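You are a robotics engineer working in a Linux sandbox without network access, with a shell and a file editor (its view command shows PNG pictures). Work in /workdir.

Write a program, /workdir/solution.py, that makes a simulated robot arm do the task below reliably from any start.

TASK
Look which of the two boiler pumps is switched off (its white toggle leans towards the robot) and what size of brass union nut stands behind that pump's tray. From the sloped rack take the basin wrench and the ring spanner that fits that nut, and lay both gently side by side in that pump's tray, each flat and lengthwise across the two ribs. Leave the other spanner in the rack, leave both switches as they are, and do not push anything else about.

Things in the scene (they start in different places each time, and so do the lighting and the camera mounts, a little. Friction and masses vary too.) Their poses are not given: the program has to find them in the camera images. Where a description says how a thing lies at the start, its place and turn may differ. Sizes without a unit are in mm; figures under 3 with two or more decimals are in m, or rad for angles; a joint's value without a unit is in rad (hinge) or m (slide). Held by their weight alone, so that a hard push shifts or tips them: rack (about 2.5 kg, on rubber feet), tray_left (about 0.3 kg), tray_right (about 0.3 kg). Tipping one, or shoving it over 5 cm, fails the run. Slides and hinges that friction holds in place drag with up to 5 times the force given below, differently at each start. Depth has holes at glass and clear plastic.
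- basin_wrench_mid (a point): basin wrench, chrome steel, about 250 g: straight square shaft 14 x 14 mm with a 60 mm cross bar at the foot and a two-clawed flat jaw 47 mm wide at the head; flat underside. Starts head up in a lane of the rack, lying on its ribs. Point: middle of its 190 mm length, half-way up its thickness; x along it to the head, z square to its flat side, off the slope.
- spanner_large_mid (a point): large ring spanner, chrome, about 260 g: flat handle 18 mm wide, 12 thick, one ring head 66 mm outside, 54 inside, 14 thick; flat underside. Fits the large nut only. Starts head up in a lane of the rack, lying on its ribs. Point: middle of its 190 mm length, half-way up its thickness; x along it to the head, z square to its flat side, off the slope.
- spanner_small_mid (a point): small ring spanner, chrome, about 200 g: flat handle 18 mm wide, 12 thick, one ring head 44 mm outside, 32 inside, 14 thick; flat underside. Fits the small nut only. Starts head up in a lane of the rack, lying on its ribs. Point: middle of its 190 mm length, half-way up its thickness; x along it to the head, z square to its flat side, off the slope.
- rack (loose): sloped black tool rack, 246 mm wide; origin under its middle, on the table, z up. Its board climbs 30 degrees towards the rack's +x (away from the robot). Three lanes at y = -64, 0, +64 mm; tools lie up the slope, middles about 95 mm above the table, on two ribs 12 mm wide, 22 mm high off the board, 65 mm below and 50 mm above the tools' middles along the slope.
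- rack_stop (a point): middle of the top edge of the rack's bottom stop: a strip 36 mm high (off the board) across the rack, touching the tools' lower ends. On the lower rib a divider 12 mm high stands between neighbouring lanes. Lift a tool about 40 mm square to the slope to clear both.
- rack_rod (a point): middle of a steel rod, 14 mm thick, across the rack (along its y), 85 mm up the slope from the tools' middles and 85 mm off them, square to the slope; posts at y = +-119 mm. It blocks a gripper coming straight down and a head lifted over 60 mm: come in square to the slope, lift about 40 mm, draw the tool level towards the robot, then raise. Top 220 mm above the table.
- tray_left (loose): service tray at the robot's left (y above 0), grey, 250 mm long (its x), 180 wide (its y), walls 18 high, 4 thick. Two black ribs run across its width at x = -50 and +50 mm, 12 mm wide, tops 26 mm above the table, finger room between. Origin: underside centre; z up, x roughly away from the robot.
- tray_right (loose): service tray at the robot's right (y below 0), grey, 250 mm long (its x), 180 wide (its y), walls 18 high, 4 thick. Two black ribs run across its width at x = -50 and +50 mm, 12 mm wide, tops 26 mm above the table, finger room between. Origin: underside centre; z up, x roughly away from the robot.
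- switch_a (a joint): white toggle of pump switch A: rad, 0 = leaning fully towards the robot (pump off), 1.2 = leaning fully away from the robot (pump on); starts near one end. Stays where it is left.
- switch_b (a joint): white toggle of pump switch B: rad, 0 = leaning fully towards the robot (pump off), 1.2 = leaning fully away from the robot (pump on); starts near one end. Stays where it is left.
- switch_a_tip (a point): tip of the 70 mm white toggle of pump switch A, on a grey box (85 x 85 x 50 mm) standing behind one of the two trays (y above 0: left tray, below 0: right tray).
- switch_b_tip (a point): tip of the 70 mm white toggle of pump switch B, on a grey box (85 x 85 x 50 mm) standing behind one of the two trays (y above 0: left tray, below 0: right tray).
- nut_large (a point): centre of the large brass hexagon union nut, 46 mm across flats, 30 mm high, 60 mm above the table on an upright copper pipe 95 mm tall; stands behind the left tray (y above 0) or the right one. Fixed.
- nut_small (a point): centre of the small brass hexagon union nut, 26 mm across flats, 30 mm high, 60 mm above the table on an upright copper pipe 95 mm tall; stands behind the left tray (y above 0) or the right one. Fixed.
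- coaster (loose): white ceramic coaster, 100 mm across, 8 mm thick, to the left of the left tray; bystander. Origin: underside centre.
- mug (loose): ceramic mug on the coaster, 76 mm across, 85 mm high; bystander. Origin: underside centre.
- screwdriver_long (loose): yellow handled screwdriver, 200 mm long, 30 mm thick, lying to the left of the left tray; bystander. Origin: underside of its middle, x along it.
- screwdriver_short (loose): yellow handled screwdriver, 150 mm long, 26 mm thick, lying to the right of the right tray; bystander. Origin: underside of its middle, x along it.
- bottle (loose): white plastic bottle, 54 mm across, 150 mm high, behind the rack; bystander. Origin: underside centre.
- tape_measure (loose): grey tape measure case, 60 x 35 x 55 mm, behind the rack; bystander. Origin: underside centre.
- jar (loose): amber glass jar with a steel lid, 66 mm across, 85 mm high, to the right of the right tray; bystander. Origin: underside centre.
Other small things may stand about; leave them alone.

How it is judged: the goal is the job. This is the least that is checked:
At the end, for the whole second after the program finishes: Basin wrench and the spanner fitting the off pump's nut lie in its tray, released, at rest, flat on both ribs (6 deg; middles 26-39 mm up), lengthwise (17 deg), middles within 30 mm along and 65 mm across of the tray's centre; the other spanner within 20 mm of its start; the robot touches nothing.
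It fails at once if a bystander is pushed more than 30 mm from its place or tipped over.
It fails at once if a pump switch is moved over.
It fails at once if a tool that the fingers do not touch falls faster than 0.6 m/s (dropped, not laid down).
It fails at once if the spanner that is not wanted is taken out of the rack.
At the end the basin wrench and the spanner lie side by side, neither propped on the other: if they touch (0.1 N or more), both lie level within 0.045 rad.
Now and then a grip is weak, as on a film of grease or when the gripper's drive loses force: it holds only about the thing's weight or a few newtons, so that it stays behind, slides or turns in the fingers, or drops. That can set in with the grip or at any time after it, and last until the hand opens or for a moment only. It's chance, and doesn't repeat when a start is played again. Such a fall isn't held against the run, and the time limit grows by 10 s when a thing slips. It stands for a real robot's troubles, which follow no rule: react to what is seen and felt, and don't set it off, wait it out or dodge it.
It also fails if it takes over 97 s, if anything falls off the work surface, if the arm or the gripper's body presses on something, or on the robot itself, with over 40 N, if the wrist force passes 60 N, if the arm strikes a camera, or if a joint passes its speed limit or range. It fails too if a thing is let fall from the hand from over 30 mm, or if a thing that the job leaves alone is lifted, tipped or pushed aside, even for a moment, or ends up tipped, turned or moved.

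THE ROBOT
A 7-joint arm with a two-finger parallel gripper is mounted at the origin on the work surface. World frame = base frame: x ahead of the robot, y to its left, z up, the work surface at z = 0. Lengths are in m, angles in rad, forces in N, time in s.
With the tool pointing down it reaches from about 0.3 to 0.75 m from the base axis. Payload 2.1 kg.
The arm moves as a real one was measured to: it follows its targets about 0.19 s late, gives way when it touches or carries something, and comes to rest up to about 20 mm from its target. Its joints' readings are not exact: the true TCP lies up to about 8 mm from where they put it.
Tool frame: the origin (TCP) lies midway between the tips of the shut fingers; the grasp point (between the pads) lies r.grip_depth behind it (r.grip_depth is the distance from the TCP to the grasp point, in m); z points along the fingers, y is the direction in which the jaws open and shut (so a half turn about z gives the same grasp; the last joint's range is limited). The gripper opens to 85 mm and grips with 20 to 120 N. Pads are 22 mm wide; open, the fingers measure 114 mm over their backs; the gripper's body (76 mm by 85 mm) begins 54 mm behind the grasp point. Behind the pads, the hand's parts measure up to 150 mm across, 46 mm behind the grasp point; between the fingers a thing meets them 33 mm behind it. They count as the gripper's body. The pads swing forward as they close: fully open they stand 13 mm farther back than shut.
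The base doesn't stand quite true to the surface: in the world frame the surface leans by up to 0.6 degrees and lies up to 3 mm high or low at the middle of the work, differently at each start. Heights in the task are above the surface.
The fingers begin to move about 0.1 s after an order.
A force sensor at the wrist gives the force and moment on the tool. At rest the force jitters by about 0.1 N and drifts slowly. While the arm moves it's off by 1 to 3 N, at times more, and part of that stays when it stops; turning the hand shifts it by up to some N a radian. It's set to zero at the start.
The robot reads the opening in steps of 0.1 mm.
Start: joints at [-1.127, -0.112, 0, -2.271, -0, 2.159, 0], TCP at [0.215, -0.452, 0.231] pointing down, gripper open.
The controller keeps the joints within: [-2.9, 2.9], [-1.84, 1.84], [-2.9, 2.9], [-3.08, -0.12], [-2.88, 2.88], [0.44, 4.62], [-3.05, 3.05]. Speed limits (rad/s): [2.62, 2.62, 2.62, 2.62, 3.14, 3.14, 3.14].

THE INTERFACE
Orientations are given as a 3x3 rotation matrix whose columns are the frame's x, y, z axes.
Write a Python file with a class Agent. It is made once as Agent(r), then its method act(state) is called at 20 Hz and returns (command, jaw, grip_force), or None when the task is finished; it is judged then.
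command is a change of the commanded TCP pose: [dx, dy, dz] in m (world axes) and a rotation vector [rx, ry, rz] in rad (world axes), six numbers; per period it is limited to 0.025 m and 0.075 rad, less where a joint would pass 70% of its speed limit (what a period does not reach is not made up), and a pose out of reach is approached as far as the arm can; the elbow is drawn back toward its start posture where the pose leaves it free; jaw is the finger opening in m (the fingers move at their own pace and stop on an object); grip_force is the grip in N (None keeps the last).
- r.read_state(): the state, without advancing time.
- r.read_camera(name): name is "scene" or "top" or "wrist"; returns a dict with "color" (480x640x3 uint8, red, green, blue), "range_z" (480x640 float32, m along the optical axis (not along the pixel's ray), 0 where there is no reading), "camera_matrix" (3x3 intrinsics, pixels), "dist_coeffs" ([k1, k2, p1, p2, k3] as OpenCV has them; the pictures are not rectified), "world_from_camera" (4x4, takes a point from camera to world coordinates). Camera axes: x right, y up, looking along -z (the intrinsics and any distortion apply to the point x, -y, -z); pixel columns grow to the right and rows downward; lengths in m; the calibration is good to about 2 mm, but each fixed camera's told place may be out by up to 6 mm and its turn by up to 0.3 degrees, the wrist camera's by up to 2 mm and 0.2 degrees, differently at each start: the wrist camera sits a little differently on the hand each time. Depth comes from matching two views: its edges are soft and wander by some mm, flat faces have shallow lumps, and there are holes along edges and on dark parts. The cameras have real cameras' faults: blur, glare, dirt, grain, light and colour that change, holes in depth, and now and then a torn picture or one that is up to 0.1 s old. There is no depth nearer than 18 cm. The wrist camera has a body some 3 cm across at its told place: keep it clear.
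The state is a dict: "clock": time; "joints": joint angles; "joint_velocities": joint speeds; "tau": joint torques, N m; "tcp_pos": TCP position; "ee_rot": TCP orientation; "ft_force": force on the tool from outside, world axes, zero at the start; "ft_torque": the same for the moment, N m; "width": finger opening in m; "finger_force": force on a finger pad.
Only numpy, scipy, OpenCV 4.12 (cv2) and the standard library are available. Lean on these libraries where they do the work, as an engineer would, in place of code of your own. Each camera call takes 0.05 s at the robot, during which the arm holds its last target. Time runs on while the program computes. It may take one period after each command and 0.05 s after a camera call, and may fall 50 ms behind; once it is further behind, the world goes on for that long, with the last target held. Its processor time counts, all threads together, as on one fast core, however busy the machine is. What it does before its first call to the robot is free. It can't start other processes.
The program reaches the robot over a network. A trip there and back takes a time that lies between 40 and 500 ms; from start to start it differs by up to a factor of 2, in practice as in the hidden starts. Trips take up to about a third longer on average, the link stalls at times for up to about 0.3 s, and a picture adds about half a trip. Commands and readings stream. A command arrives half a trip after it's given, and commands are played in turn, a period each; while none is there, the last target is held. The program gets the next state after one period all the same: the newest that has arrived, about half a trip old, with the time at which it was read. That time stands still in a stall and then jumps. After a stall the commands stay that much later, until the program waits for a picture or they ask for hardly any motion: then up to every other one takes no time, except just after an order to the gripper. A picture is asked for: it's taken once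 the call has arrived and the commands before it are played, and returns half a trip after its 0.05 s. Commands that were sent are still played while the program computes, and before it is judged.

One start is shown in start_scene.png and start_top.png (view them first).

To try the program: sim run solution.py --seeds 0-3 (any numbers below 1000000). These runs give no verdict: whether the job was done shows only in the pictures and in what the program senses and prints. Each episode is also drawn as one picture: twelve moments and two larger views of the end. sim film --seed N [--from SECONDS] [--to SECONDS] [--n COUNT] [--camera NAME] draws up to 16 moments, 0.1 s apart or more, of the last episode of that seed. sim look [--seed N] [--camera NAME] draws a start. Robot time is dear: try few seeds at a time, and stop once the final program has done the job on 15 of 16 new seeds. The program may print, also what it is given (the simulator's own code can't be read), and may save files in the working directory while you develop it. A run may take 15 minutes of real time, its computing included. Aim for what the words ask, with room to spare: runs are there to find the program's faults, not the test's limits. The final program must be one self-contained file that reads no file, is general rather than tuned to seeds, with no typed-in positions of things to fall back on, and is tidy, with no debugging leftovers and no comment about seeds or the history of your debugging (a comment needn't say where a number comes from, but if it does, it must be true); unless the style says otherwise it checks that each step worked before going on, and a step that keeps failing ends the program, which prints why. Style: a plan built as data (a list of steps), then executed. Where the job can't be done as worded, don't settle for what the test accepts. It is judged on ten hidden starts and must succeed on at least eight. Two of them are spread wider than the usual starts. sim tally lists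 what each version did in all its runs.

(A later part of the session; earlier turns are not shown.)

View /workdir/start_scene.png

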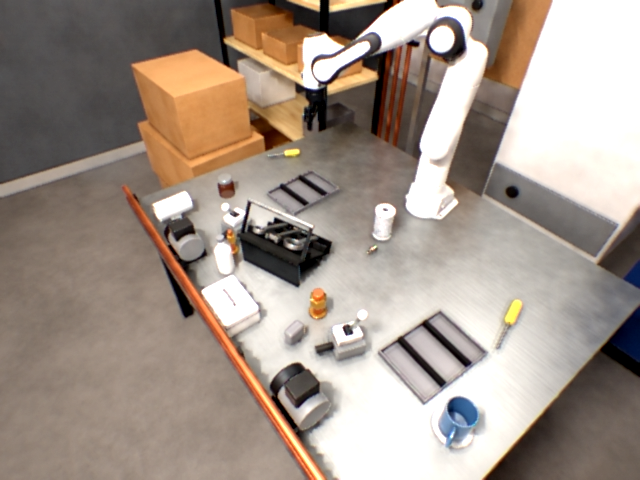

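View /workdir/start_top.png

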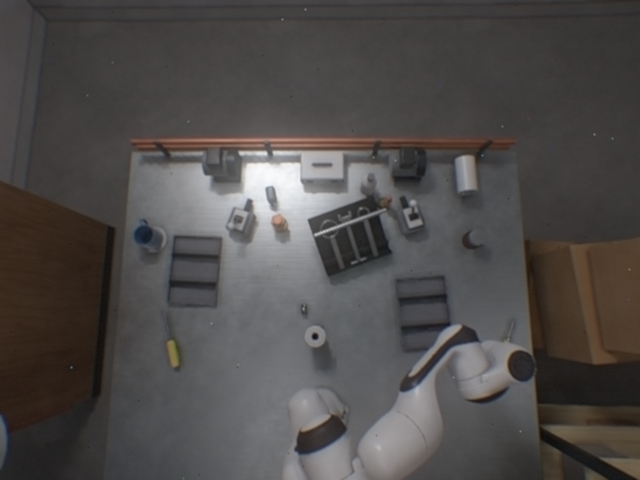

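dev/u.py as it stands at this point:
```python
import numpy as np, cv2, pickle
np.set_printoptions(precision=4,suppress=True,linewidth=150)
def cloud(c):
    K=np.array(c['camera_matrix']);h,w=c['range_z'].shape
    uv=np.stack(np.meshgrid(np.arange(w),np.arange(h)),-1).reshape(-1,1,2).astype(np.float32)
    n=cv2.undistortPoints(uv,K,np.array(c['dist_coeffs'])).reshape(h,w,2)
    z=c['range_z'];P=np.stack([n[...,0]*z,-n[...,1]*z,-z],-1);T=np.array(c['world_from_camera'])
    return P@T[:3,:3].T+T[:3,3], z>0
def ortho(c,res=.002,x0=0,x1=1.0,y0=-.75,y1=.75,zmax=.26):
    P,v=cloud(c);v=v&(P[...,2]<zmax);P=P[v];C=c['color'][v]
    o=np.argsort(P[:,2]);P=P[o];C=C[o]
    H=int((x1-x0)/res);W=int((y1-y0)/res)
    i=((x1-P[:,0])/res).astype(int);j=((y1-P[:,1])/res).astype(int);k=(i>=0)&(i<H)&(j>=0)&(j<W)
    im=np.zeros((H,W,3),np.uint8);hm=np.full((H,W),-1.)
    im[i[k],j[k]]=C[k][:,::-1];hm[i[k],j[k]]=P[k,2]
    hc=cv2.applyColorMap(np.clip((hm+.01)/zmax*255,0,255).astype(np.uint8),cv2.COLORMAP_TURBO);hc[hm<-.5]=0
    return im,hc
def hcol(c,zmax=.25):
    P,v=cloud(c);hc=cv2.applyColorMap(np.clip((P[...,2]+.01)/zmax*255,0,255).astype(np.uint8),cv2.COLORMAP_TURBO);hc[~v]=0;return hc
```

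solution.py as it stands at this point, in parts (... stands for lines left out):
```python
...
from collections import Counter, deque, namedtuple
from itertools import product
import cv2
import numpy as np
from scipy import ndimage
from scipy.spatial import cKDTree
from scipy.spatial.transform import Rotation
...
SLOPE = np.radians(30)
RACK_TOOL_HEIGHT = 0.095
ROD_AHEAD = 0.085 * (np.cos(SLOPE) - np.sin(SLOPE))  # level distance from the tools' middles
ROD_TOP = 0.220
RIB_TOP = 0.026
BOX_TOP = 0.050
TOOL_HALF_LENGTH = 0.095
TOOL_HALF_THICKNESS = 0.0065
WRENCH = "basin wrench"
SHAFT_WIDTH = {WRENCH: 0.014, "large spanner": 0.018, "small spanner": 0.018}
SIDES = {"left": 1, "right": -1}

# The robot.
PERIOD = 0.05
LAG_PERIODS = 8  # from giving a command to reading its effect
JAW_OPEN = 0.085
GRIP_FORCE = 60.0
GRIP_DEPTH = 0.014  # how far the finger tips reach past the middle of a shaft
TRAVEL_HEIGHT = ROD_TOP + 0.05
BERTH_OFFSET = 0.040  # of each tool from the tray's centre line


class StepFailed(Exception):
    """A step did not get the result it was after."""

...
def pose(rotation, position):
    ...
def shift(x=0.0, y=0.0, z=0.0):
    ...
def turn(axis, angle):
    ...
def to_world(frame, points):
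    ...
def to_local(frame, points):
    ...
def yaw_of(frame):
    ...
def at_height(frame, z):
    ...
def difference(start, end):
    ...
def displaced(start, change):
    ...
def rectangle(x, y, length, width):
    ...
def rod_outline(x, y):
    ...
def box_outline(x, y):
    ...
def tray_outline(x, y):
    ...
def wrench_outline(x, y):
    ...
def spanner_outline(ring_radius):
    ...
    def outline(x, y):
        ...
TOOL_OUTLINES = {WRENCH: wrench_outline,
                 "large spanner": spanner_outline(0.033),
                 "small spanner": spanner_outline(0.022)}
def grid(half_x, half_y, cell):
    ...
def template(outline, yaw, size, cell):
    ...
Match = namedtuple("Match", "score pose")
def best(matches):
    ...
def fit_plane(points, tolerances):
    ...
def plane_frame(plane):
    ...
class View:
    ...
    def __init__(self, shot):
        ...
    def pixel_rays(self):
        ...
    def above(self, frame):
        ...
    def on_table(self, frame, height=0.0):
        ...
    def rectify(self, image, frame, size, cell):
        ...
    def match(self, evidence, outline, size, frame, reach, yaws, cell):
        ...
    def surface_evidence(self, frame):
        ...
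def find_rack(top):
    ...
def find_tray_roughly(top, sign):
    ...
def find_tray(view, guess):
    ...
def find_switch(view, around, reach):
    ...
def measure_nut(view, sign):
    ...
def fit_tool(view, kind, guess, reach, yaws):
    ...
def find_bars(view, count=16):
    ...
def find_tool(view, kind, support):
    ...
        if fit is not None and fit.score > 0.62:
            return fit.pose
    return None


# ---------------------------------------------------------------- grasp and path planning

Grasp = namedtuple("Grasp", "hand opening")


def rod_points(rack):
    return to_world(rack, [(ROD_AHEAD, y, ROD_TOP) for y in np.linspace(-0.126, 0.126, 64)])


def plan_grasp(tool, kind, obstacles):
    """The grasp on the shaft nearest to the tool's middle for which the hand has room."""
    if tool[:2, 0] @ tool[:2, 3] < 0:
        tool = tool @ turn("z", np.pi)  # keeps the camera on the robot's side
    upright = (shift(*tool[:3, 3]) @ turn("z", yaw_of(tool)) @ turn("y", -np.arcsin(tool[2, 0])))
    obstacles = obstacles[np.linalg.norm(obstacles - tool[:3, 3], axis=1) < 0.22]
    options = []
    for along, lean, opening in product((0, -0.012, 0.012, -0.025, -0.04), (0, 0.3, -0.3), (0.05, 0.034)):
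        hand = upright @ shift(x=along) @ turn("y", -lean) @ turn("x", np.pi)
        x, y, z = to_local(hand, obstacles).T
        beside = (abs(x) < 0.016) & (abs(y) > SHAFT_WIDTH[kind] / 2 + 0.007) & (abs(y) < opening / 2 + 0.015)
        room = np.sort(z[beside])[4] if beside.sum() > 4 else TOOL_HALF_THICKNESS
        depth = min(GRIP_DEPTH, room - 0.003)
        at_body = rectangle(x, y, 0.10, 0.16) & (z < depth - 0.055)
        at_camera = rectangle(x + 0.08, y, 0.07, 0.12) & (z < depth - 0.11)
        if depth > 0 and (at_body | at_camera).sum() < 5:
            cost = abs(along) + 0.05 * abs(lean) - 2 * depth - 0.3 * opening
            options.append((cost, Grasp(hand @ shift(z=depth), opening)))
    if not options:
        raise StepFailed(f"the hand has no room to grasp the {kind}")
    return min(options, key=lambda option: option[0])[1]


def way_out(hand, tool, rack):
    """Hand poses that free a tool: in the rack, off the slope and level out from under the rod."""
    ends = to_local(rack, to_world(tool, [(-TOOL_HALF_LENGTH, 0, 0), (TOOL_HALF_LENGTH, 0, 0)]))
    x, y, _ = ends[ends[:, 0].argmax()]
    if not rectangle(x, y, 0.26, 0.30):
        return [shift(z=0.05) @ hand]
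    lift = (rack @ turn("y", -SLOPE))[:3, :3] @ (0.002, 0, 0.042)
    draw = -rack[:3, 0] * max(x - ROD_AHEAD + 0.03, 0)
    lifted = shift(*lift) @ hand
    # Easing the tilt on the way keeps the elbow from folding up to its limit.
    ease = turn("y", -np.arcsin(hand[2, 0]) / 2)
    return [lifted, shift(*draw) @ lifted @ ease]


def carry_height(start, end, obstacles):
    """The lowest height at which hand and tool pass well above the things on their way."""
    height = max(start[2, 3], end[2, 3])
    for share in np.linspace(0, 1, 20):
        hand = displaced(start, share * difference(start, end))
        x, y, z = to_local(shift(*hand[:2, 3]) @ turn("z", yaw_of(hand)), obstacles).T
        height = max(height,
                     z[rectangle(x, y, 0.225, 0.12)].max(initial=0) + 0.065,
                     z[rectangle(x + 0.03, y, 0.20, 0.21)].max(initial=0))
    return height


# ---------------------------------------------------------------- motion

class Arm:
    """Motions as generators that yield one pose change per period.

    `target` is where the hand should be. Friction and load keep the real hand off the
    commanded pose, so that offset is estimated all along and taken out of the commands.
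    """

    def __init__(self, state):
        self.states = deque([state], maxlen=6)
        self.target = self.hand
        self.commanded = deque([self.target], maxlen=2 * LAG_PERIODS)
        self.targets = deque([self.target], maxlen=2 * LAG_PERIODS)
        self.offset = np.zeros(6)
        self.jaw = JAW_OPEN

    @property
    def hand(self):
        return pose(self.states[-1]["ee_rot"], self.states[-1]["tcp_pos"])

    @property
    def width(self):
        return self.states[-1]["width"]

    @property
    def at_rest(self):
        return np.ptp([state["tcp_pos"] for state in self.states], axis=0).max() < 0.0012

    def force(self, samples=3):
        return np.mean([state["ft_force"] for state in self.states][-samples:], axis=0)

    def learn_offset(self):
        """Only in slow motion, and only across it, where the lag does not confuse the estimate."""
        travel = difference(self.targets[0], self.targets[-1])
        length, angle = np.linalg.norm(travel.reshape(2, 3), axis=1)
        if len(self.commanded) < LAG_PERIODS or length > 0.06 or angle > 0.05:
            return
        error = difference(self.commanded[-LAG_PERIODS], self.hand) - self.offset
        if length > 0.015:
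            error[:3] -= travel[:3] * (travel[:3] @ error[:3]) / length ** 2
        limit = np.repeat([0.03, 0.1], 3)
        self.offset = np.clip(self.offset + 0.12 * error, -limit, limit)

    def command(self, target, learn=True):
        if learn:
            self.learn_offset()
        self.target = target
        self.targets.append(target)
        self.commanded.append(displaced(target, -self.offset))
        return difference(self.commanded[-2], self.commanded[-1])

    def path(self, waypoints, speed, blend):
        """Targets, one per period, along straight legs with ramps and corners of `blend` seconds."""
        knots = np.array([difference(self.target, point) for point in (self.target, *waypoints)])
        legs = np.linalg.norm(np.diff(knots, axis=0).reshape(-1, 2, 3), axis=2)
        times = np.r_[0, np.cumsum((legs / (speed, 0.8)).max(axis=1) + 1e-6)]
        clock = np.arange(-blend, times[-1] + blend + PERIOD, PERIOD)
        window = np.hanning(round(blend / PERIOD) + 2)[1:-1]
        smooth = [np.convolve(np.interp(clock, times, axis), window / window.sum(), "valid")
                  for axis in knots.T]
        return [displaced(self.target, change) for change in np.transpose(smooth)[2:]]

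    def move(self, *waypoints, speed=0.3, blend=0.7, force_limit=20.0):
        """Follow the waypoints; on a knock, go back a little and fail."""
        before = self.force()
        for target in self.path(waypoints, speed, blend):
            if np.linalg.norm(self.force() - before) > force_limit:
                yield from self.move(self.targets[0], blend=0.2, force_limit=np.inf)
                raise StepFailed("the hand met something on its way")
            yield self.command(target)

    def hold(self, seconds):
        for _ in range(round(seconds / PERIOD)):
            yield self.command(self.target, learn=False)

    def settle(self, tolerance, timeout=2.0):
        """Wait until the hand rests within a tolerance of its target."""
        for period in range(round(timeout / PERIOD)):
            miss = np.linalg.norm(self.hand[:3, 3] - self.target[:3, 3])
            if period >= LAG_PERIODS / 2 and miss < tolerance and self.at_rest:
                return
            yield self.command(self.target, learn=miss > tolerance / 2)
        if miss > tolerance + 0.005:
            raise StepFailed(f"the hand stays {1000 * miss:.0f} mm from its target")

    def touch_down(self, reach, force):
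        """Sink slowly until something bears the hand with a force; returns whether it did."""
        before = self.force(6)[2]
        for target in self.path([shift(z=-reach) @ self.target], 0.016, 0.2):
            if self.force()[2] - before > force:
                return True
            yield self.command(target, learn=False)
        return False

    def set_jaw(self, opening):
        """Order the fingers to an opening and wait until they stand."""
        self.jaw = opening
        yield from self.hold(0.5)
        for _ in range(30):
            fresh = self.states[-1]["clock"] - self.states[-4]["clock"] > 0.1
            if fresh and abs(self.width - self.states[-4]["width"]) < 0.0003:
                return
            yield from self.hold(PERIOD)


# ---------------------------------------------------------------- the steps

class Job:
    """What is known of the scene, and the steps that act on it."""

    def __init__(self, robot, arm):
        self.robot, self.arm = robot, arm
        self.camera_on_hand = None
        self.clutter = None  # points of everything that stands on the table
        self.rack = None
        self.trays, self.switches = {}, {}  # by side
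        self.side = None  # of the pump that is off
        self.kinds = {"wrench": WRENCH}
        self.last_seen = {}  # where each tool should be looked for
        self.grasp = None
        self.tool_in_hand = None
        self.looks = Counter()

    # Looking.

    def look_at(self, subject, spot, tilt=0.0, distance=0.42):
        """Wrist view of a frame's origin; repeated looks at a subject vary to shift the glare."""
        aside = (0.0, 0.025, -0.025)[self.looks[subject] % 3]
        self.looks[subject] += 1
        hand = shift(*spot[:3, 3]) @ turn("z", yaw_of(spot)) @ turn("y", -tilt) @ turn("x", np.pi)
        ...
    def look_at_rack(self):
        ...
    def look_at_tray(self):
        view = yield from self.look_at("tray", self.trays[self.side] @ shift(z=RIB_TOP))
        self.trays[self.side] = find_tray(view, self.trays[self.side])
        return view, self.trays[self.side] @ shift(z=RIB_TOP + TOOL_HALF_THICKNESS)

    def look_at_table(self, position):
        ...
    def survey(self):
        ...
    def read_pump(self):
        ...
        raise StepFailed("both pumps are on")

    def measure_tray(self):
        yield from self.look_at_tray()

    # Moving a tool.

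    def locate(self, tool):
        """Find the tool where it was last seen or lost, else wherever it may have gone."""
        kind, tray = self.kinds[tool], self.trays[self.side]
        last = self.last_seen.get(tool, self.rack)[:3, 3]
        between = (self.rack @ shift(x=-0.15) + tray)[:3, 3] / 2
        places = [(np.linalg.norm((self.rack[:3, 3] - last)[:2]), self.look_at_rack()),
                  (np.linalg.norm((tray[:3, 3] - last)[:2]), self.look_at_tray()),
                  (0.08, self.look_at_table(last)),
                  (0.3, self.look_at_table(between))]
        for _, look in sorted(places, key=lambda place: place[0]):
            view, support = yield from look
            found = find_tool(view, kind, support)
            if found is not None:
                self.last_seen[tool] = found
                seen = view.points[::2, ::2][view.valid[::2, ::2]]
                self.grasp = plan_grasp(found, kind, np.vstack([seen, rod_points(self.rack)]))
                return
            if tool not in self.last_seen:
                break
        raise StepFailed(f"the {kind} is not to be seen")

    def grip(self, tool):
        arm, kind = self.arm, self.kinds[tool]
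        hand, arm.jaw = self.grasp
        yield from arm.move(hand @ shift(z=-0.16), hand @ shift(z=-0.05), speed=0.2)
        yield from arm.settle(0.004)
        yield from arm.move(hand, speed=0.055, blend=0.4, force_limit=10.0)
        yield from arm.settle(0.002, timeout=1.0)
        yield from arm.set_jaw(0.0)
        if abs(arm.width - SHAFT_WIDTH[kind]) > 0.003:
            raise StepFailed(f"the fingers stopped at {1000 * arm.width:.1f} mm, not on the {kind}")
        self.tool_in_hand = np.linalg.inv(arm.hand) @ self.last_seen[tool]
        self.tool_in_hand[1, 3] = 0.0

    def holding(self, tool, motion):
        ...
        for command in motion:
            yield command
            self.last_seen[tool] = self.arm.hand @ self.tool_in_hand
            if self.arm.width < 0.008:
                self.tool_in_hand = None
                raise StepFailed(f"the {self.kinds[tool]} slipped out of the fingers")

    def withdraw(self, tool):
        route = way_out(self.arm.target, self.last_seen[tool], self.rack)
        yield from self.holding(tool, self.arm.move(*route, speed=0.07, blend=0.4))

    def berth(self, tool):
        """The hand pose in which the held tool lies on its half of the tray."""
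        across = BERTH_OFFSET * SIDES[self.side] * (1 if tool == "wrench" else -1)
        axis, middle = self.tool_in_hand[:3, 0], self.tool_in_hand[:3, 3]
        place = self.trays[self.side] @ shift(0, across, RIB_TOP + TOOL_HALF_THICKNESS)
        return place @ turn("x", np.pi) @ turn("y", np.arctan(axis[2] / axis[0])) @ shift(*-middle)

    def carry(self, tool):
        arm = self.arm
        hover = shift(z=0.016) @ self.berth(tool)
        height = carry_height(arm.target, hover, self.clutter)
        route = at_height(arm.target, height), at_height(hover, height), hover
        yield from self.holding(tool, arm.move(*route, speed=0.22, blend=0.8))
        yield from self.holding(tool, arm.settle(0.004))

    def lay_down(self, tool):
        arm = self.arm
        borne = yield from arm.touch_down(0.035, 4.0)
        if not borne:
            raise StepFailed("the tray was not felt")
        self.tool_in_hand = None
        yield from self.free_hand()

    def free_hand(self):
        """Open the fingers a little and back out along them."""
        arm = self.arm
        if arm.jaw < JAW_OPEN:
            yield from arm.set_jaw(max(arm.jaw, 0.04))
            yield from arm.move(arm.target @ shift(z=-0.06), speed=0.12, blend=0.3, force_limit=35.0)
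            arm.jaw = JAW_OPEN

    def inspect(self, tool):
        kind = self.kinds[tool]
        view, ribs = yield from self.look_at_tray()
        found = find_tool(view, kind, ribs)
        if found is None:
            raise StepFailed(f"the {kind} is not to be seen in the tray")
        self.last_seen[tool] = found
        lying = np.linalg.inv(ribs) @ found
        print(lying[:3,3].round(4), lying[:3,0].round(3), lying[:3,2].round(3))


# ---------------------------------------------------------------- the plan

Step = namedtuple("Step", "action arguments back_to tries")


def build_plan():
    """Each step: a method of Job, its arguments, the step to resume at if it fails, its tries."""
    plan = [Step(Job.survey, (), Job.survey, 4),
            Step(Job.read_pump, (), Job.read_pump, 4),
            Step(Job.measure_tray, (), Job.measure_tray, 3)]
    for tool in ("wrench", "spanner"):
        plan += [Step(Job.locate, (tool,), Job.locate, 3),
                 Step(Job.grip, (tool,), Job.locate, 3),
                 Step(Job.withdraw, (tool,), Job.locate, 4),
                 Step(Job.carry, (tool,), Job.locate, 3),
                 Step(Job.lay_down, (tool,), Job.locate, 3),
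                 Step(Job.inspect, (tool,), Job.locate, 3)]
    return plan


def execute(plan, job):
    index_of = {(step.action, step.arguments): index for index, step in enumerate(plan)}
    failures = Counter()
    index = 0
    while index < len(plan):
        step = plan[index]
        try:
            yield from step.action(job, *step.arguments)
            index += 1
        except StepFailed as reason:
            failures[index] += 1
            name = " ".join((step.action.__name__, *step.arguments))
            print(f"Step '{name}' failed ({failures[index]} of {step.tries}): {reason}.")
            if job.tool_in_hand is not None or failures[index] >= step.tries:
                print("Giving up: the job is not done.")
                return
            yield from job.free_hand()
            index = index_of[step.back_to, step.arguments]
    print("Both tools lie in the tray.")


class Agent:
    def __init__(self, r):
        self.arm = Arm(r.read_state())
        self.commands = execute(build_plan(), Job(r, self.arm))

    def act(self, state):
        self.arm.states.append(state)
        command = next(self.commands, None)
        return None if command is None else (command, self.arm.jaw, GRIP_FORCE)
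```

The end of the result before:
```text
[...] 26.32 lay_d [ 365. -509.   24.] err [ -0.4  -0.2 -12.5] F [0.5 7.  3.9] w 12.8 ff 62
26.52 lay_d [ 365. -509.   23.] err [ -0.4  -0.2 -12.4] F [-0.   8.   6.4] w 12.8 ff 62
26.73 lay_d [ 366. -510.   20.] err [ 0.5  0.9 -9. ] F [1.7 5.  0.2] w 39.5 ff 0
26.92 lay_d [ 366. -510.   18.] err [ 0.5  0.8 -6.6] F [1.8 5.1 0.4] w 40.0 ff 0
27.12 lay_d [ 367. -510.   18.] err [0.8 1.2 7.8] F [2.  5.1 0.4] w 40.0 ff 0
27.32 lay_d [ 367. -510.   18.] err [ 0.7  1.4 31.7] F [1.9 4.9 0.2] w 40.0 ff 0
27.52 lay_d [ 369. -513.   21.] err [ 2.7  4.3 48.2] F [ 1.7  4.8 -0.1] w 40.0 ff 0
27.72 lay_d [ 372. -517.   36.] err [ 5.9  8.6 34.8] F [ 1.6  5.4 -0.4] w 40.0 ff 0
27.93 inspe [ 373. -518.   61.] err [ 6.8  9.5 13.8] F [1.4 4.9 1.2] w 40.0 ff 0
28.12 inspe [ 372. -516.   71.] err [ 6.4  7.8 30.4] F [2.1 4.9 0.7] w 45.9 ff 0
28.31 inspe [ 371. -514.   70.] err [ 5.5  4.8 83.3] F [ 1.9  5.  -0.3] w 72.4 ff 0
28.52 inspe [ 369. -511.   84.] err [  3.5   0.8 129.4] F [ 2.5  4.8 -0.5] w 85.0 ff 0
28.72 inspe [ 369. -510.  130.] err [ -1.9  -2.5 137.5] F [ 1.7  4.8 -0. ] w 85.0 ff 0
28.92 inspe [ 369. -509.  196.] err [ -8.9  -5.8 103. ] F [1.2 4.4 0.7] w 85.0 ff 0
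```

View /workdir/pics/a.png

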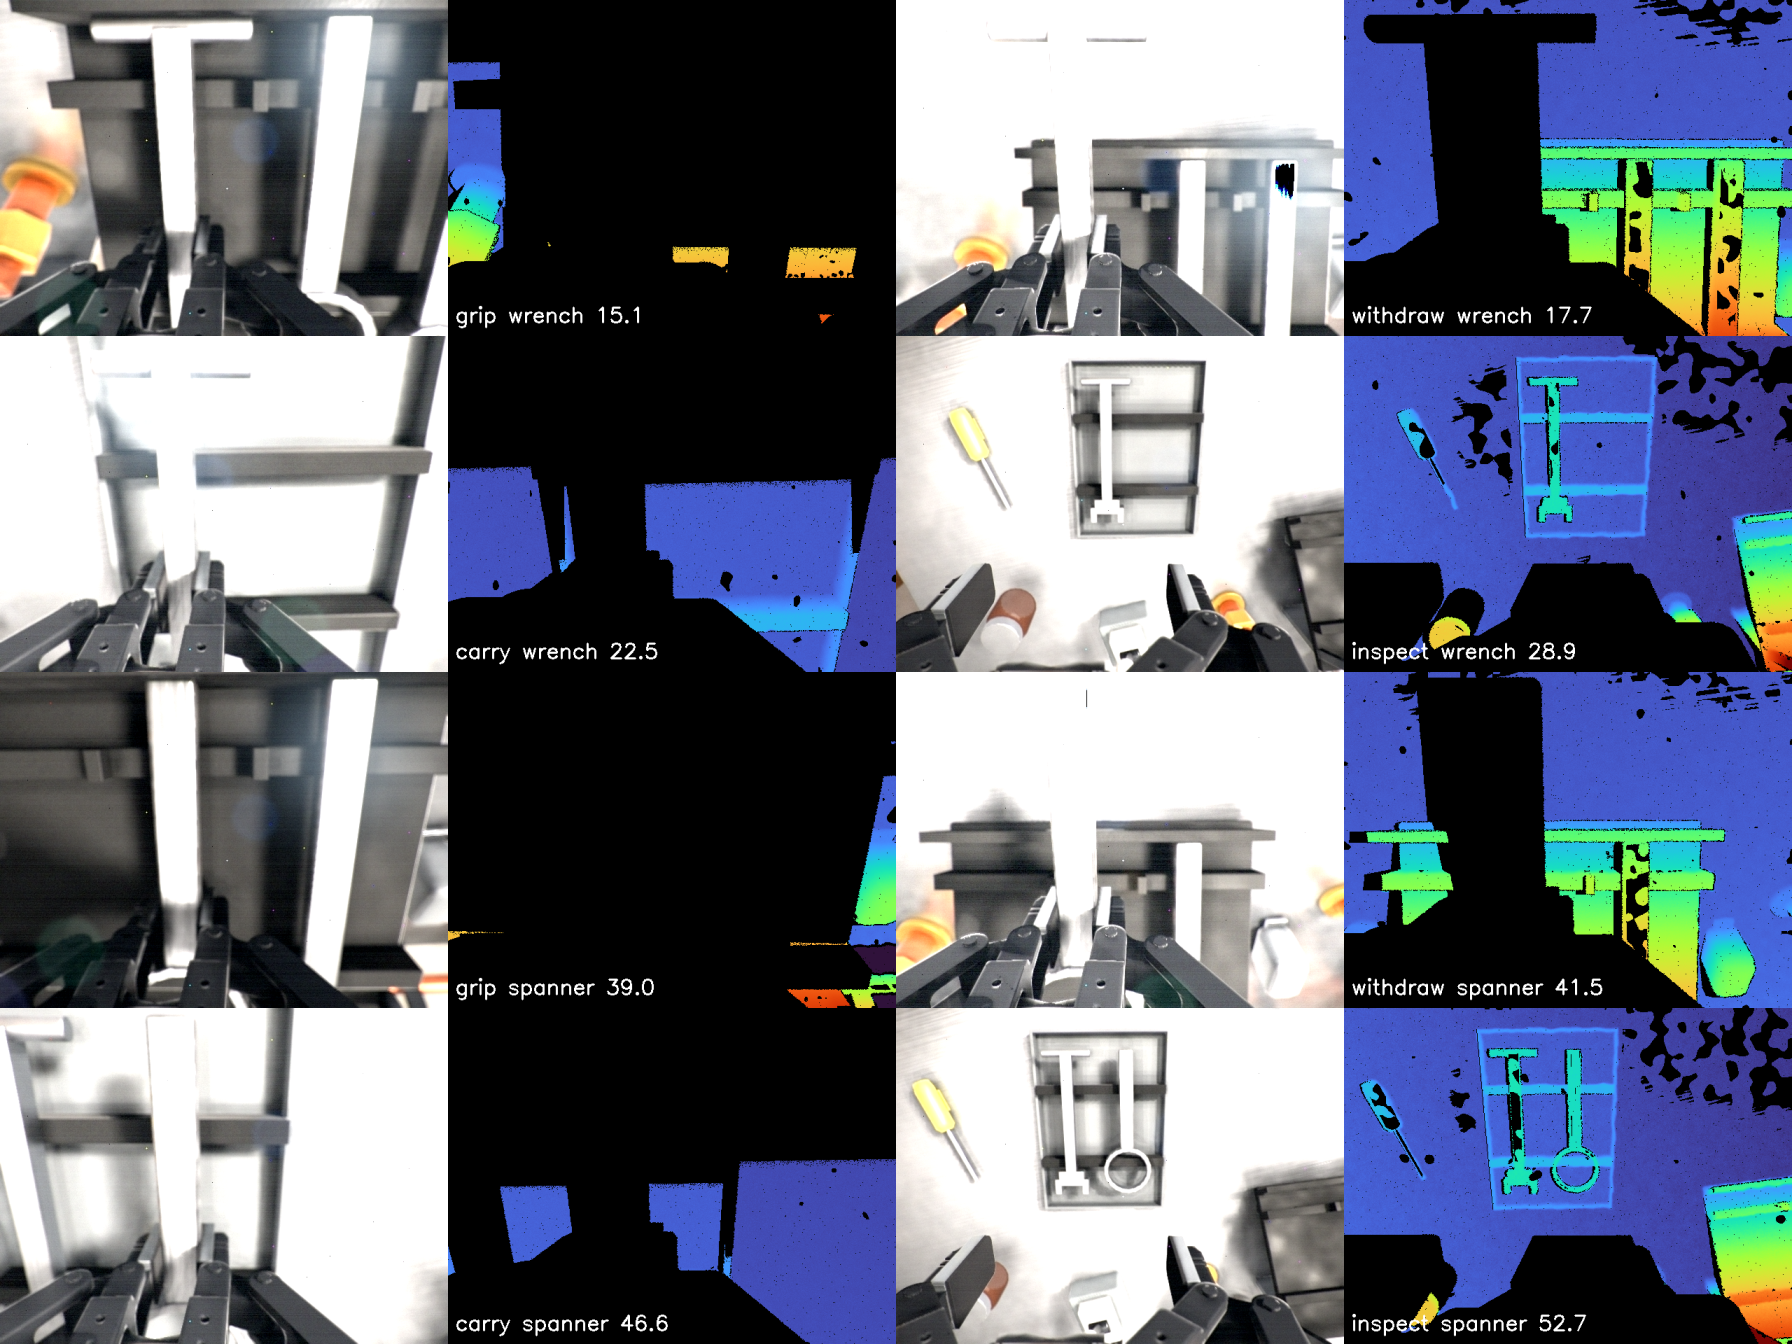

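```bash
cd /workdir; cat > dev/fr.py <<'E'
import sys; sys.path.insert(0,'.')
from u import *
import solution as S
DH=[(0,.333,0),(0,0,-1),(0,.316,1),(.0825,0,1),(-.0825,.384,-1),(0,0,1),(.088,0,1)]
def frames(q):
    T=np.eye(4);F=[]
    for (a,d,al),t in zip(DH,q):
        T=T@S.turn('x',al*np.pi/2)@S.shift(a,0,d)@S.turn('z',t);F.append(T)
    return np.array(F)
def jac(F,p): return np.c_[np.cross(F[:,:3,2],p-F[:,:3,3]),F[:,:3,2]].T
D=pickle.load(open('data/r_315101.pkl','rb'));L=D['log']
for i in (0,300): 
    st=L[i][0];E=np.linalg.inv(frames(st['joints'])[-1])@S.pose(st['ee_rot'],st['tcp_pos']);print(E)
q0=np.array([-1.127,-0.112,0,-2.271,0,2.159,0]);q=q0.copy();C=frames(q)[-1]@E;prev=S.pose(L[0][0]['ee_rot'],L[0][0]['tcp_pos']);Q=[]
for st,T,o,step,jaw in L:
    c=S.displaced(T,-o);C=S.displaced(C,S.difference(prev,c));prev=c
    for k in range(2):
        F=frames(q);H=F[-1]@E;J=jac(F,H[:3,3]);Ji=np.linalg.pinv(J)
        q=q+Ji@S.difference(H,C)+(k==0)*(np.eye(7)-Ji@J)@(np.eye(7)[2]*(q0-q))*.025
    Q.append(q)
Q=np.array(Q);M=np.array([l[0]['joints'] for l in L])
im=np.full((1400,1800,3),255,np.uint8)
def pl(y,j,c): cv2.polylines(im,[np.int32(np.c_[np.arange(len(y))*1.8,j*200+100-np.clip(y,-99,99)])],False,c)
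for j in range(7):
    pl(np.zeros(1000),j,(0,0,0));pl((M[7:,j]-Q[:-7,j])*2500,j,(0,0,255));pl(np.diff(M[6:,j])*10000,j,(255,0,0))
cv2.imwrite('pics/a.png',im);print(np.c_[M[::40,[0,2,4]],Q[::40][:,[0,2,4]]])
E
python3 dev/fr.py
```

View /workdir/pics/a.png

```text
[[ 1.      0.     -0.      0.    ]
 [-0.      1.     -0.     -0.    ]
 [ 0.      0.      1.      0.2804]
 [ 0.      0.      0.      1.    ]]
[[ 1.     -0.      0.      0.    ]
 [ 0.      1.     -0.     -0.    ]
 [-0.      0.      1.      0.2804]
 [ 0.      0.      0.      1.    ]]
[[ -1.127    0.       0.      -1.127    0.       0.    ]
 [ -0.8224   0.2228   0.0107  -0.7289   0.2695  -0.0766]
 [ -0.6708   0.1087  -0.0152  -0.8454   0.0708   0.0309]
 [ -0.8433   0.0186   0.0392  -0.7702   0.1255   0.1694]
 [ -0.2643   0.2538   0.3249  -0.3599   0.3564   0.3939]
 [  0.2178  -0.0376   1.0667   0.0328   0.1465   1.0286]
 [ -0.0737   0.2798   1.4005  -0.0428   0.2534   1.4536]
 [ -0.2133   0.4268   1.3408   0.1053   0.0939   1.2998]
 [  0.017    0.0077   0.1373   0.168   -0.1603   0.0523]
 [ -0.2434  -0.2789   0.0633  -0.2373  -0.4579   0.0592]
 [ -0.7174  -0.228    0.1332  -0.6471  -0.3064   0.2378]
 [ -0.8343  -0.1138   0.0743  -0.7388  -0.2153   0.1565]
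 [ -0.8828  -0.0634   0.0393  -0.7993  -0.1506   0.1139]
 [ -0.8879  -0.0554   0.0052  -0.8203  -0.1298   0.0244]
 [ -0.8913   0.0105   0.0298  -0.7423   0.0299   0.1354]
 [ -0.3569   0.2923   0.3593  -0.356    0.2976   0.3646]
 [ -0.7736   0.8603  -0.3416  -2.8222   2.9409  -0.1544]
 [ -0.12     0.1465  -0.6462  -2.9761   2.9761  -0.7548]
 [  0.1992  -0.1163  -0.2984  -2.4876   2.4179  -1.1996]
 [  0.1206  -0.014   -0.1845  -1.964    1.7639  -1.5699]
 [ -0.0078   0.1599   0.049   -1.9484   1.4538  -1.8112]
 [ -0.3722  -0.3191   0.0175  -3.2098   1.5378  -1.7834]
 [ -0.6742  -0.1798   0.1064  -3.3296   1.3287  -1.2346]
 [ -0.7605  -0.098    0.0579  -3.4567   0.9867  -0.8454]
 [ -0.7884  -0.0702   0.0118  -3.6255   0.6304  -0.6217]
 [ -0.8275  -0.0582  -0.0065 -50.6445 -54.4847  10.165 ]]
```

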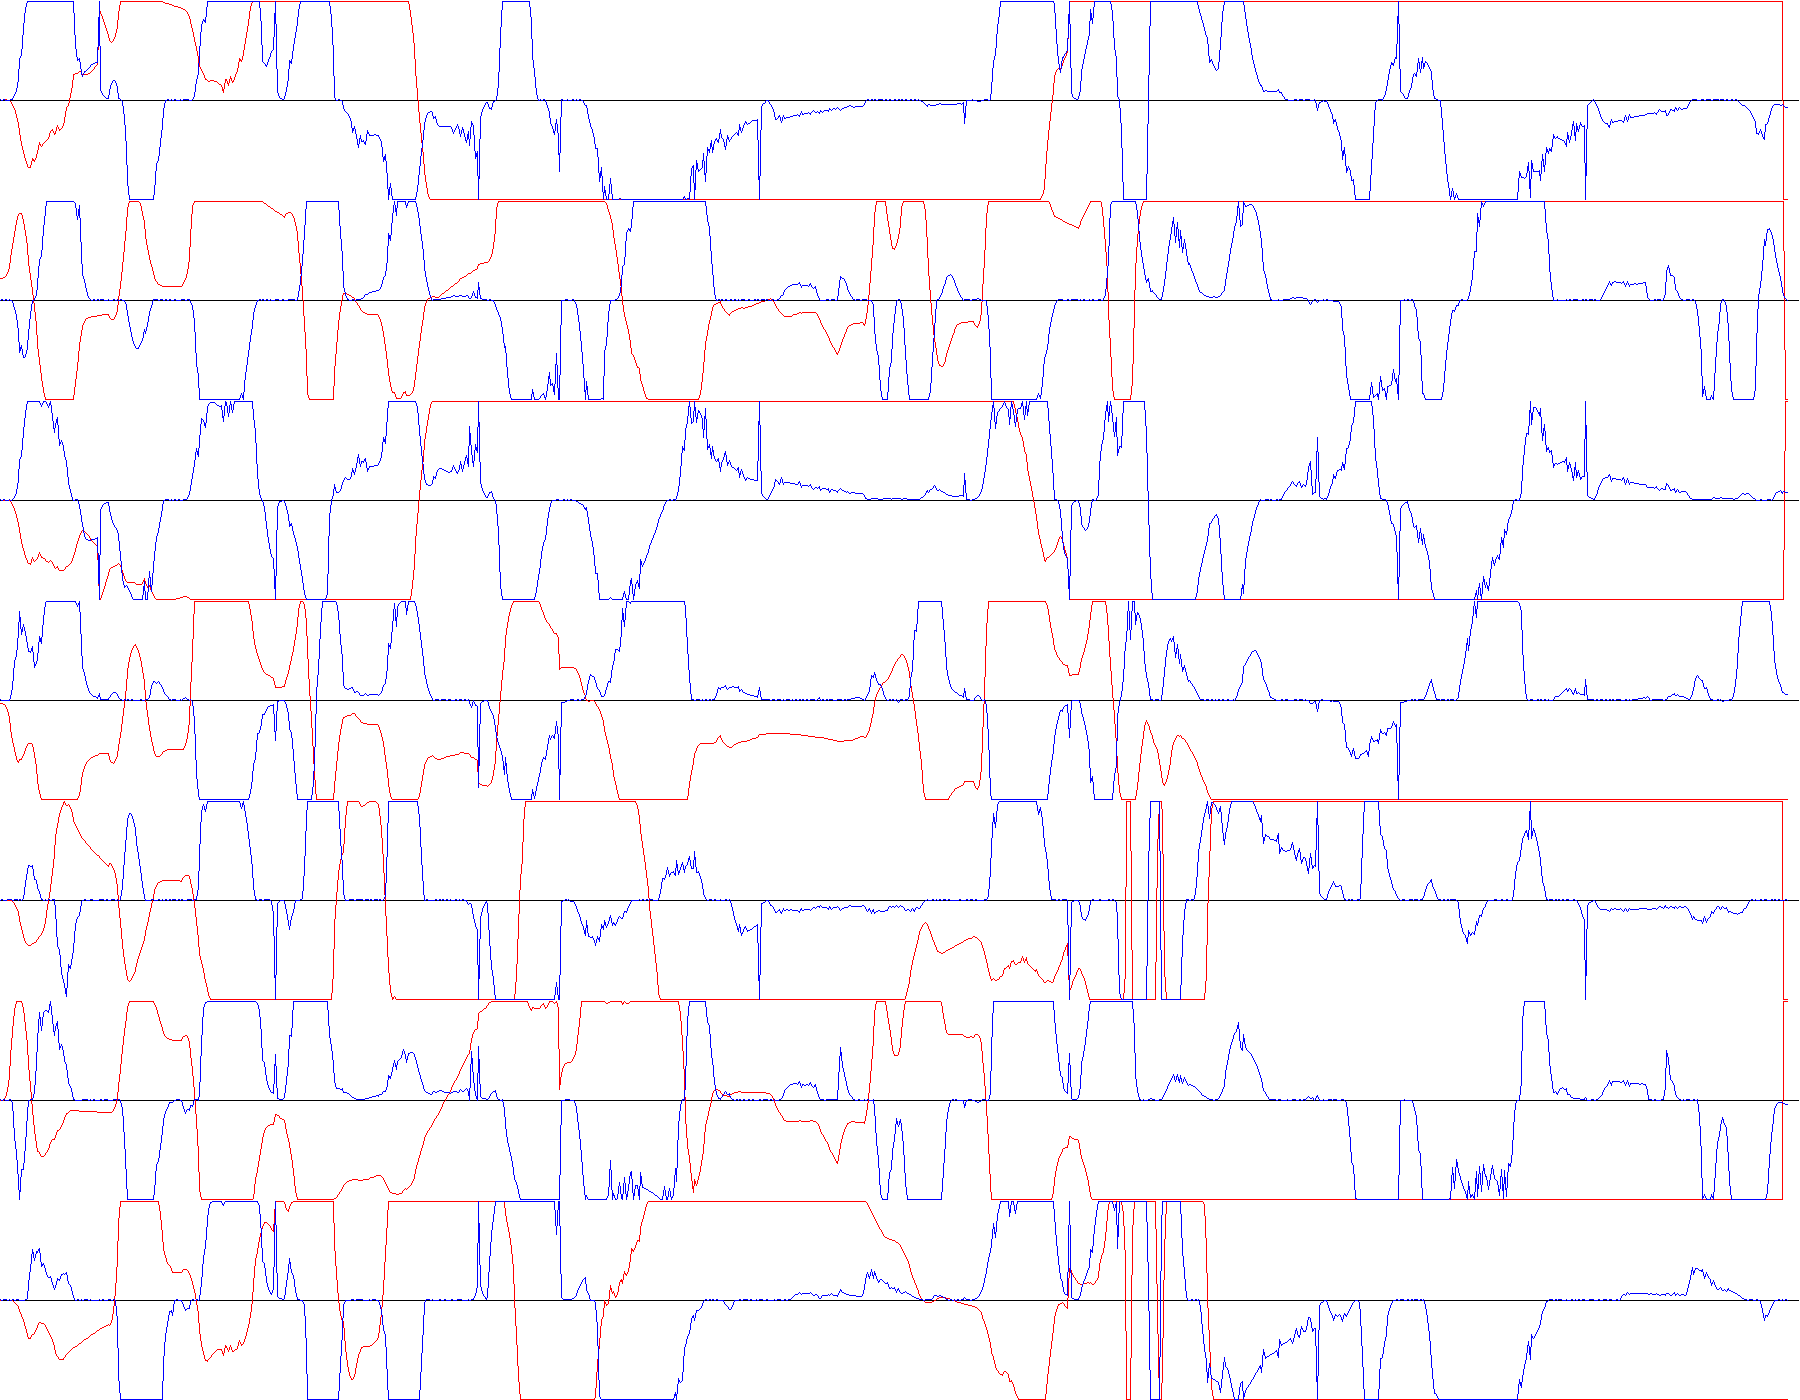

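```bash
cd /workdir; python3 - <<'E'
s=open('solution.py').read()
def rep(a,b):
    global s
    assert s.count(a)==1,a
    s=s.replace(a,b)
rep('''    for along, lean, opening in product((0, -0.012, 0.012, -0.025, -0.04), (0, 0.3, -0.3), (0.05, 0.034)):''','''    for along, lean, opening in product((0, -0.012, 0.012, -0.025, -0.04), (0, 0.2, -0.2, -0.4), (0.05, 0.034)):''')
rep("cost = abs(along) + 0.05 * abs(lean) - 2 * depth - 0.3 * opening","""overtilt = max(np.arcsin(hand[2, 0]) - EASY_TILT, 0)
            cost = abs(along) + 0.05 * abs(lean) + 0.1 * overtilt - 2 * depth - 0.3 * opening""")
rep("TRAVEL_HEIGHT =","EASY_TILT = 0.35  # tilted further outward, the wrist is nearly straight and the hand wanders\nTRAVEL_HEIGHT =")
rep("(0.002, 0, 0.042)","(0.002, 0, 0.048)")
rep("ease = turn(\"y\", -np.arcsin(hand[2, 0]) / 2)","ease = turn(\"y\", -np.arcsin(hand[2, 0]) / 2)")
rep('Grasp = namedtuple("Grasp", "hand opening")','Grasp = namedtuple("Grasp", "hand opening away")  # away: the line of approach, pointing back')
rep("Grasp(hand @ shift(z=depth), opening)","Grasp(hand @ shift(z=depth), opening, away)")
rep("            overtilt =","            away = upright[:3, 2] if lean < 0 else -hand[:3, 2]\n            overtilt =")
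rep('''        hand, arm.jaw = self.grasp
        yield from arm.move(hand @ shift(z=-0.16), hand @ shift(z=-0.05), speed=0.2)''','''        hand, arm.jaw, self.away = self.grasp
        yield from arm.move(shift(*0.16 * self.away) @ hand, shift(*0.045 * self.away) @ hand, speed=0.2)''')
rep("        self.grasp = None\n","        self.laid = {}  # poses, relative to the ribs, of the tools that lie well\n        self.grasp = None\n        self.away = None  # the direction in which the hand can back off a tool\n")
a=s.index("    def touch_down");b=s.index("    def set_jaw")
s=s[:a]+'''    def touch_down(self, level):
        """Sink slowly until the load is borne, which is expected with the hand at a level.

        A touch well above it may be one end of a tool that has turned in the fingers;
        a firmer press turns it flat.
        """
        before = self.force(6)[2]
        for target in self.path([at_height(self.target, level - 0.022)], 0.018, 0.2):
            early = self.hand[2, 3] > level + 0.006
            if self.force()[2] - before > (14.0 if early else 3.0):
                yield self.command(self.targets[-LAG_PERIODS // 2], learn=False)
                return
            yield self.command(target, learn=False)
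        if self.hand[2, 3] > level + 0.006:
            raise StepFailed("the tool does not come down on the ribs")

'''+s[b:]
rep('''                self.last_seen[tool] = found
                seen = view.points[::2, ::2][view.valid[::2, ::2]]
                self.grasp = plan_grasp(found, kind, np.vstack([seen, rod_points(self.rack)]))
                return''','''                self.note(tool, found)
                if tool not in self.laid:
                    seen = view.points[::2, ::2][view.valid[::2, ::2]]
                    self.grasp = plan_grasp(found, kind, np.vstack([seen, rod_points(self.rack)]))
                return''')
rep('''    def locate(self, tool):''','''    def note(self, tool, found):
        """Record where a tool is, and whether it lies well: flat, lengthwise, on a half of its own."""
        self.last_seen[tool] = found
        self.laid.pop(tool, None)
        lying = np.linalg.inv(self.ribs) @ found
        along, across, up = abs(lying[:3, 3])
        flat = up < 0.005 and lying[2, 2] > np.cos(np.radians(4))
        lengthwise = abs(lying[1, 0]) < np.sin(np.radians(7))
        alone = all(other[1, 3] * lying[1, 3] < 0 for other in self.laid.values())
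        if flat and lengthwise and alone and along < 0.02 and abs(across - BERTH_OFFSET) < 0.015:
            self.laid[tool] = lying

    def locate(self, tool):''')
rep("        return view, self.trays[self.side] @ shift(z=RIB_TOP + TOOL_HALF_THICKNESS)","        return view, self.ribs")
rep("    # Looking.\n",'''    @property
    def ribs(self):
        """Pose of a tool lying on the ribs in the very middle of the chosen tray."""
        return self.trays[self.side] @ shift(z=RIB_TOP + TOOL_HALF_THICKNESS)

    # Looking.
''')
a=s.index("    def withdraw");b=s.index("class Agent")
s=s[:a]+'''    def withdraw(self, tool):
        """Take the tool out; if it catches on something, put it back for a new grasp."""
        arm = self.arm
        route = way_out(arm.target, self.last_seen[tool], self.rack)
        try:
            yield from self.holding(tool, arm.move(*route, speed=0.065, blend=0.3, force_limit=14.0))
        except StepFailed:
            if self.tool_in_hand is not None:
                yield from arm.move(self.grasp.hand, speed=0.05, blend=0.3)
                self.tool_in_hand = None
            raise

    def berth(self, tool):
        """The hand pose in which the held tool lies on the free half of the tray."""
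        others = [to_local(self.ribs, seen[:3, 3])[1] for name, seen in self.last_seen.items() if name != tool]
        across = np.copysign(BERTH_OFFSET, -others[0] if others else SIDES[self.side])
        axis, middle = self.tool_in_hand[:3, 0], self.tool_in_hand[:3, 3]
        level = turn("y", np.arctan(axis[2] / axis[0]))
        return self.ribs @ shift(y=across) @ turn("x", np.pi) @ level @ shift(*-middle)

    def carry(self, tool):
        arm = self.arm
        hover = shift(z=0.016) @ self.berth(tool)
        height = carry_height(arm.target, hover, self.clutter)
        route = at_height(arm.target, height), at_height(hover, height), hover
        self.away = np.array([0.0, 0.0, 1.0])
        yield from self.holding(tool, arm.move(*route, speed=0.22, blend=0.8))
        yield from self.holding(tool, arm.settle(0.004))

    def lay_down(self, tool):
        yield from self.holding(tool, self.arm.touch_down(self.berth(tool)[2, 3]))
        self.tool_in_hand = None
        yield from self.free_hand()

    def free_hand(self):
        """If the hand is at a tool, open the fingers part way and back off."""
        arm = self.arm
        if arm.jaw < JAW_OPEN:
            yield from arm.set_jaw(self.grasp.opening)
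            clear = shift(*0.06 * self.away) @ arm.target
            yield from arm.move(clear, speed=0.12, blend=0.3, force_limit=np.inf)
            arm.jaw = JAW_OPEN

    def inspect(self, tool):
        """Look at the tool just laid, and again at one that lay there before."""
        view, ribs = yield from self.look_at_tray()
        for name in (*self.laid, tool):
            found = find_tool(view, self.kinds[name], ribs)
            if found is None:
                self.laid.pop(name, None)
            else:
                self.note(name, found)
        yield from self.confirm(tool)

    def confirm(self, tool):
        if tool not in self.laid:
            raise StepFailed(f"the {self.kinds[tool]} is not seen lying well in the tray")
        yield from self.arm.hold(PERIOD)


# ---------------------------------------------------------------- the plan

Step = namedtuple("Step", "action arguments back_to tries")


def build_plan():
    """Each step: a method of Job, its arguments, the step to resume at if it fails, its tries."""
    plan = [Step(Job.survey, (), Job.survey, 4),
            Step(Job.read_pump, (), Job.read_pump, 4),
            Step(Job.measure_tray, (), Job.measure_tray, 3)]
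    for tool in ("wrench", "spanner"):
        plan += [Step(Job.locate, (tool,), Job.locate, 3),
                 Step(Job.grip, (tool,), Job.locate, 3),
                 Step(Job.withdraw, (tool,), Job.locate, 4),
                 Step(Job.carry, (tool,), Job.locate, 3),
                 Step(Job.lay_down, (tool,), Job.locate, 3),
                 Step(Job.inspect, (tool,), Job.locate, 3)]
    return plan + [Step(Job.confirm, ("wrench",), Job.locate, 3)]


def execute(plan, job):
    """Run the steps in turn, skipping those for a tool that already lies well."""
    index_of = {(step.action, step.arguments): index for index, step in enumerate(plan)}
    failures = Counter()
    index = 0
    while index < len(plan):
        step = plan[index]
        try:
            if not any(tool in job.laid for tool in step.arguments):
                yield from step.action(job, *step.arguments)
            index += 1
        except StepFailed as reason:
            failures[index] += 1
            name = " ".join((step.action.__name__, *step.arguments))
            print(f"Step '{name}' failed ({failures[index]} of {step.tries}): {reason}.")
            if failures[index] >= step.tries:
                print("Giving up: the job is not done.")
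                return
            if job.tool_in_hand is None:
                yield from job.free_hand()
                index = index_of[step.back_to, step.arguments]
            else:  # never let go of a tool in the air
                index = index_of[Job.carry, step.arguments]
    print("Both tools lie in the tray.")


'''+s[b:]
open('solution.py','w').write(s)
E
cat > dev/x1.py <<'E'
VERB=False
O=[]
_lr=Job.look_at_rack
def lr(job):
    v,s=yield from _lr(job)
    if not O: O.append((v,s))
    return v,s
Job.look_at_rack=lr
def after(job,n,*a):
    if n in('withdraw',): job.robot.read_camera('wrist')
    if n=='inspect':
        L=job.laid[a[0]];print('%.1f'%job.arm.states[-1]['clock'],a[0],L[:3,3],L[:3,0])
        if len(job.laid)==2:
            k=[k for k in TOOL_OUTLINES if k not in job.kinds.values()][0]
            job.looks['rack']=0;v,s=yield from _lr(job);A=find_tool(O[0][0],k,O[0][1]);B=find_tool(v,k,s)
            print('other moved',None if A is None or B is None else difference(A,B))
E
cat > dev/lift.py <<'E'
import sys; sys.path.insert(0,'.')
from u import *
import solution as S
for f in sys.argv[1:]:
  D=pickle.load(open(f,'rb'))
  for t in ('wrench','spanner'):
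    L=[l for l in D['log'] if l[3]=='withdraw '+t][:32];rack=D['shots'][-1]['rack']
    if not L: continue
    p=S.to_local(rack@S.turn('y',-S.SLOPE),[l[0]['tcp_pos'] for l in L]);p=(p-p[0])*1e3
    G=np.array([l[0]['ft_force'] for l in D['log'] if l[3]=='grip '+t][-40:])
    print(f,t,'at14',p[np.argmax(p[:,2]>14)].round(1),'corner',p[np.argmax(p[:,0]<-4)].round(1),'gripF %.1f'%np.linalg.norm(G-G[0],axis=1).max(),'j5,6',L[0][0]['joints'][4:6].round(2),L[0][0]['width'])
E
python3 dev/lift.py data/r_*; cat solution.py dev/tail.py dev/x1.py > dbg.py; sim run dbg.py --seeds 1,3,4,5; python3 dev/lift.py $(ls -t data/r_*|head -4)
```

```text
data/r_310932.pkl wrench at14 [ 0.1  3.8 14.5] corner [-4.3  5.3 27.4] gripF 9.5 j5,6 [-1.09  3.03] 0.012750000000000001
data/r_310932.pkl spanner at14 [ 0.2  5.3 14.4] corner [-5.6  6.  29.7] gripF 13.2 j5,6 [-1.23  3.12] 0.01675
data/r_315101.pkl wrench at14 [  0.  -10.9  14.2] corner [-5.3 -9.9 29.4] gripF 7.6 j5,6 [1.4  3.25] 0.012750000000000001
data/r_315101.pkl spanner at14 [ 2.  -5.1 16.5] corner [-5.2 -3.  31.5] gripF 6.9 j5,6 [-0.22  3.34] 0.016875
data/r_320013.pkl wrench at14 [ 5.5 -0.9 15.4] corner [-5.5 -3.2 32.1] gripF 7.2 j5,6 [-0.11  3.26] 0.012750000000000001
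data/r_320013.pkl spanner at14 [-0.1 -1.3 16.8] corner [-5.6 -2.7 26.5] gripF 15.0 j5,6 [-0.43  3.24] 0.016875
seed 1: ran (57.78 s, 0.67 s of it while the program computed)
  peaks (forces smoothed over 0.04 s; joint_speed as a share of its limit): {'wrist_N': 10.68, 'joint_speed': 0.34}
  printed:
    The right pump is off; its nut takes the small spanner.
    29.5 wrench [-0.0039 -0.044   0.0001] [0.9998 0.0175 0.0085]
    53.0 spanner [-0.0025  0.034  -0.0014] [ 0.9996 -0.0262  0.0059]
    other moved [-0.     -0.      0.     -0.0019 -0.0001 -0.0012]
    Both tools lie in the tray.
    data/r_315101.pkl j4min -2.63 j6max 2.99 |j7| 0.95
seed 3: ran (53.29 s, 0.72 s of it while the program computed)
  peaks (forces smoothed over 0.04 s; joint_speed as a share of its limit): {'wrist_N': 6.24, 'joint_speed': 0.28}
  printed:
    The left pump is off; its nut takes the large spanner.
    28.6 wrench [ 0.0006  0.036  -0.0002] [0.9999 0.0087 0.0078]
    49.1 spanner [-0.0004 -0.0441 -0.0013] [ 0.9996 -0.0262  0.0091]
    other moved [-0.0012  0.0005 -0.0009 -0.0119  0.0068  0.0117]
    Both tools lie in the tray.
    data/r_311260.pkl j4min -2.68 j6max 2.97 |j7| 0.90
seed 4: ran (54.23 s, 0.68 s of it while the program computed)
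  peaks (forces smoothed over 0.04 s; joint_speed as a share of its limit): {'wrist_N': 9.86, 'joint_speed': 0.31}
  printed:
    The left pump is off; its nut takes the small spanner.
    29.8 wrench [0.006  0.0376 0.0001] [ 0.9996 -0.0262  0.0052]
    50.1 spanner [ 0.0035 -0.0441 -0.0014] [1.     0.     0.0068]
    other moved [-0.0009  0.0003 -0.0005 -0.009  -0.0025 -0.0059]
    Both tools lie in the tray.
    data/r_312448.pkl j4min -2.75 j6max 3.04 |j7| 0.87
seed 5: ran (50.4 s, 0.7 s of it while the program computed)
  peaks (forces smoothed over 0.04 s; joint_speed as a share of its limit): {'wrist_N': 6.1, 'joint_speed': 0.26}
  printed:
    The right pump is off; its nut takes the small spanner.
    26.7 wrench [-0.002 -0.04   0.   ] [ 0.9996 -0.0262  0.004 ]
    46.7 spanner [-0.0025  0.0379 -0.0014] [ 1.     -0.      0.0054]
    other moved [-0.0001  0.0004 -0.0001 -0.0001  0.0005 -0.0006]
    Both tools lie in the tray.
    data/r_312480.pkl j4min -2.71 j6max 3.03 |j7| 0.41
seed 1 drawn, picture: /workdir/pics/film_16_1.png
seed 3 drawn, picture: /workdir/pics/film_16_3.png
seed 4 drawn, picture: /workdir/pics/film_16_4.png
seed 5 drawn, picture: /workdir/pics/film_16_5.png
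4 run
data/r_315101.pkl wrench at14 [ 4.2 -5.5 14.8] corner [-6.4 -4.8 37.7] gripF 8.1 j5,6 [0.12 2.97] 0.012750000000000001
data/r_315101.pkl spanner at14 [ 6.  -4.7 16.2] corner [-6.3 -5.8 39. ] gripF 10.2 j5,6 [-0.06  2.99] 0.01675
data/r_312480.pkl wrench at14 [ 6.4 -0.2 16.1] corner [-5.7 -0.6 38.7] gripF 6.0 j5,6 [-0.01  3.03] 0.012750000000000001
data/r_312480.pkl spanner at14 [ 5.5  0.3 15.8] corner [-6.  -1.9 38.4] gripF 8.3 j5,6 [-0.25  3.02] 0.01675
data/r_312448.pkl wrench at14 [ 4.  -2.  14.6] corner [-5.6  0.3 37.9] gripF 8.8 j5,6 [0.37 2.99] 0.012875000000000001
data/r_312448.pkl spanner at14 [ 7.  -0.6 14.7] corner [-6.7 -0.7 40. ] gripF 6.1 j5,6 [-0.06  3.04] 0.016875
data/r_311260.pkl wrench at14 [ 3.2  3.1 14.2] corner [-6.4  1.3 37.4] gripF 6.2 j5,6 [-0.51  2.97] 0.012750000000000001
data/r_311260.pkl spanner at14 [ 3.   2.5 17.2] corner [-6.3 -0.3 37. ] gripF 5.4 j5,6 [-0.55  2.93] 0.01675
```

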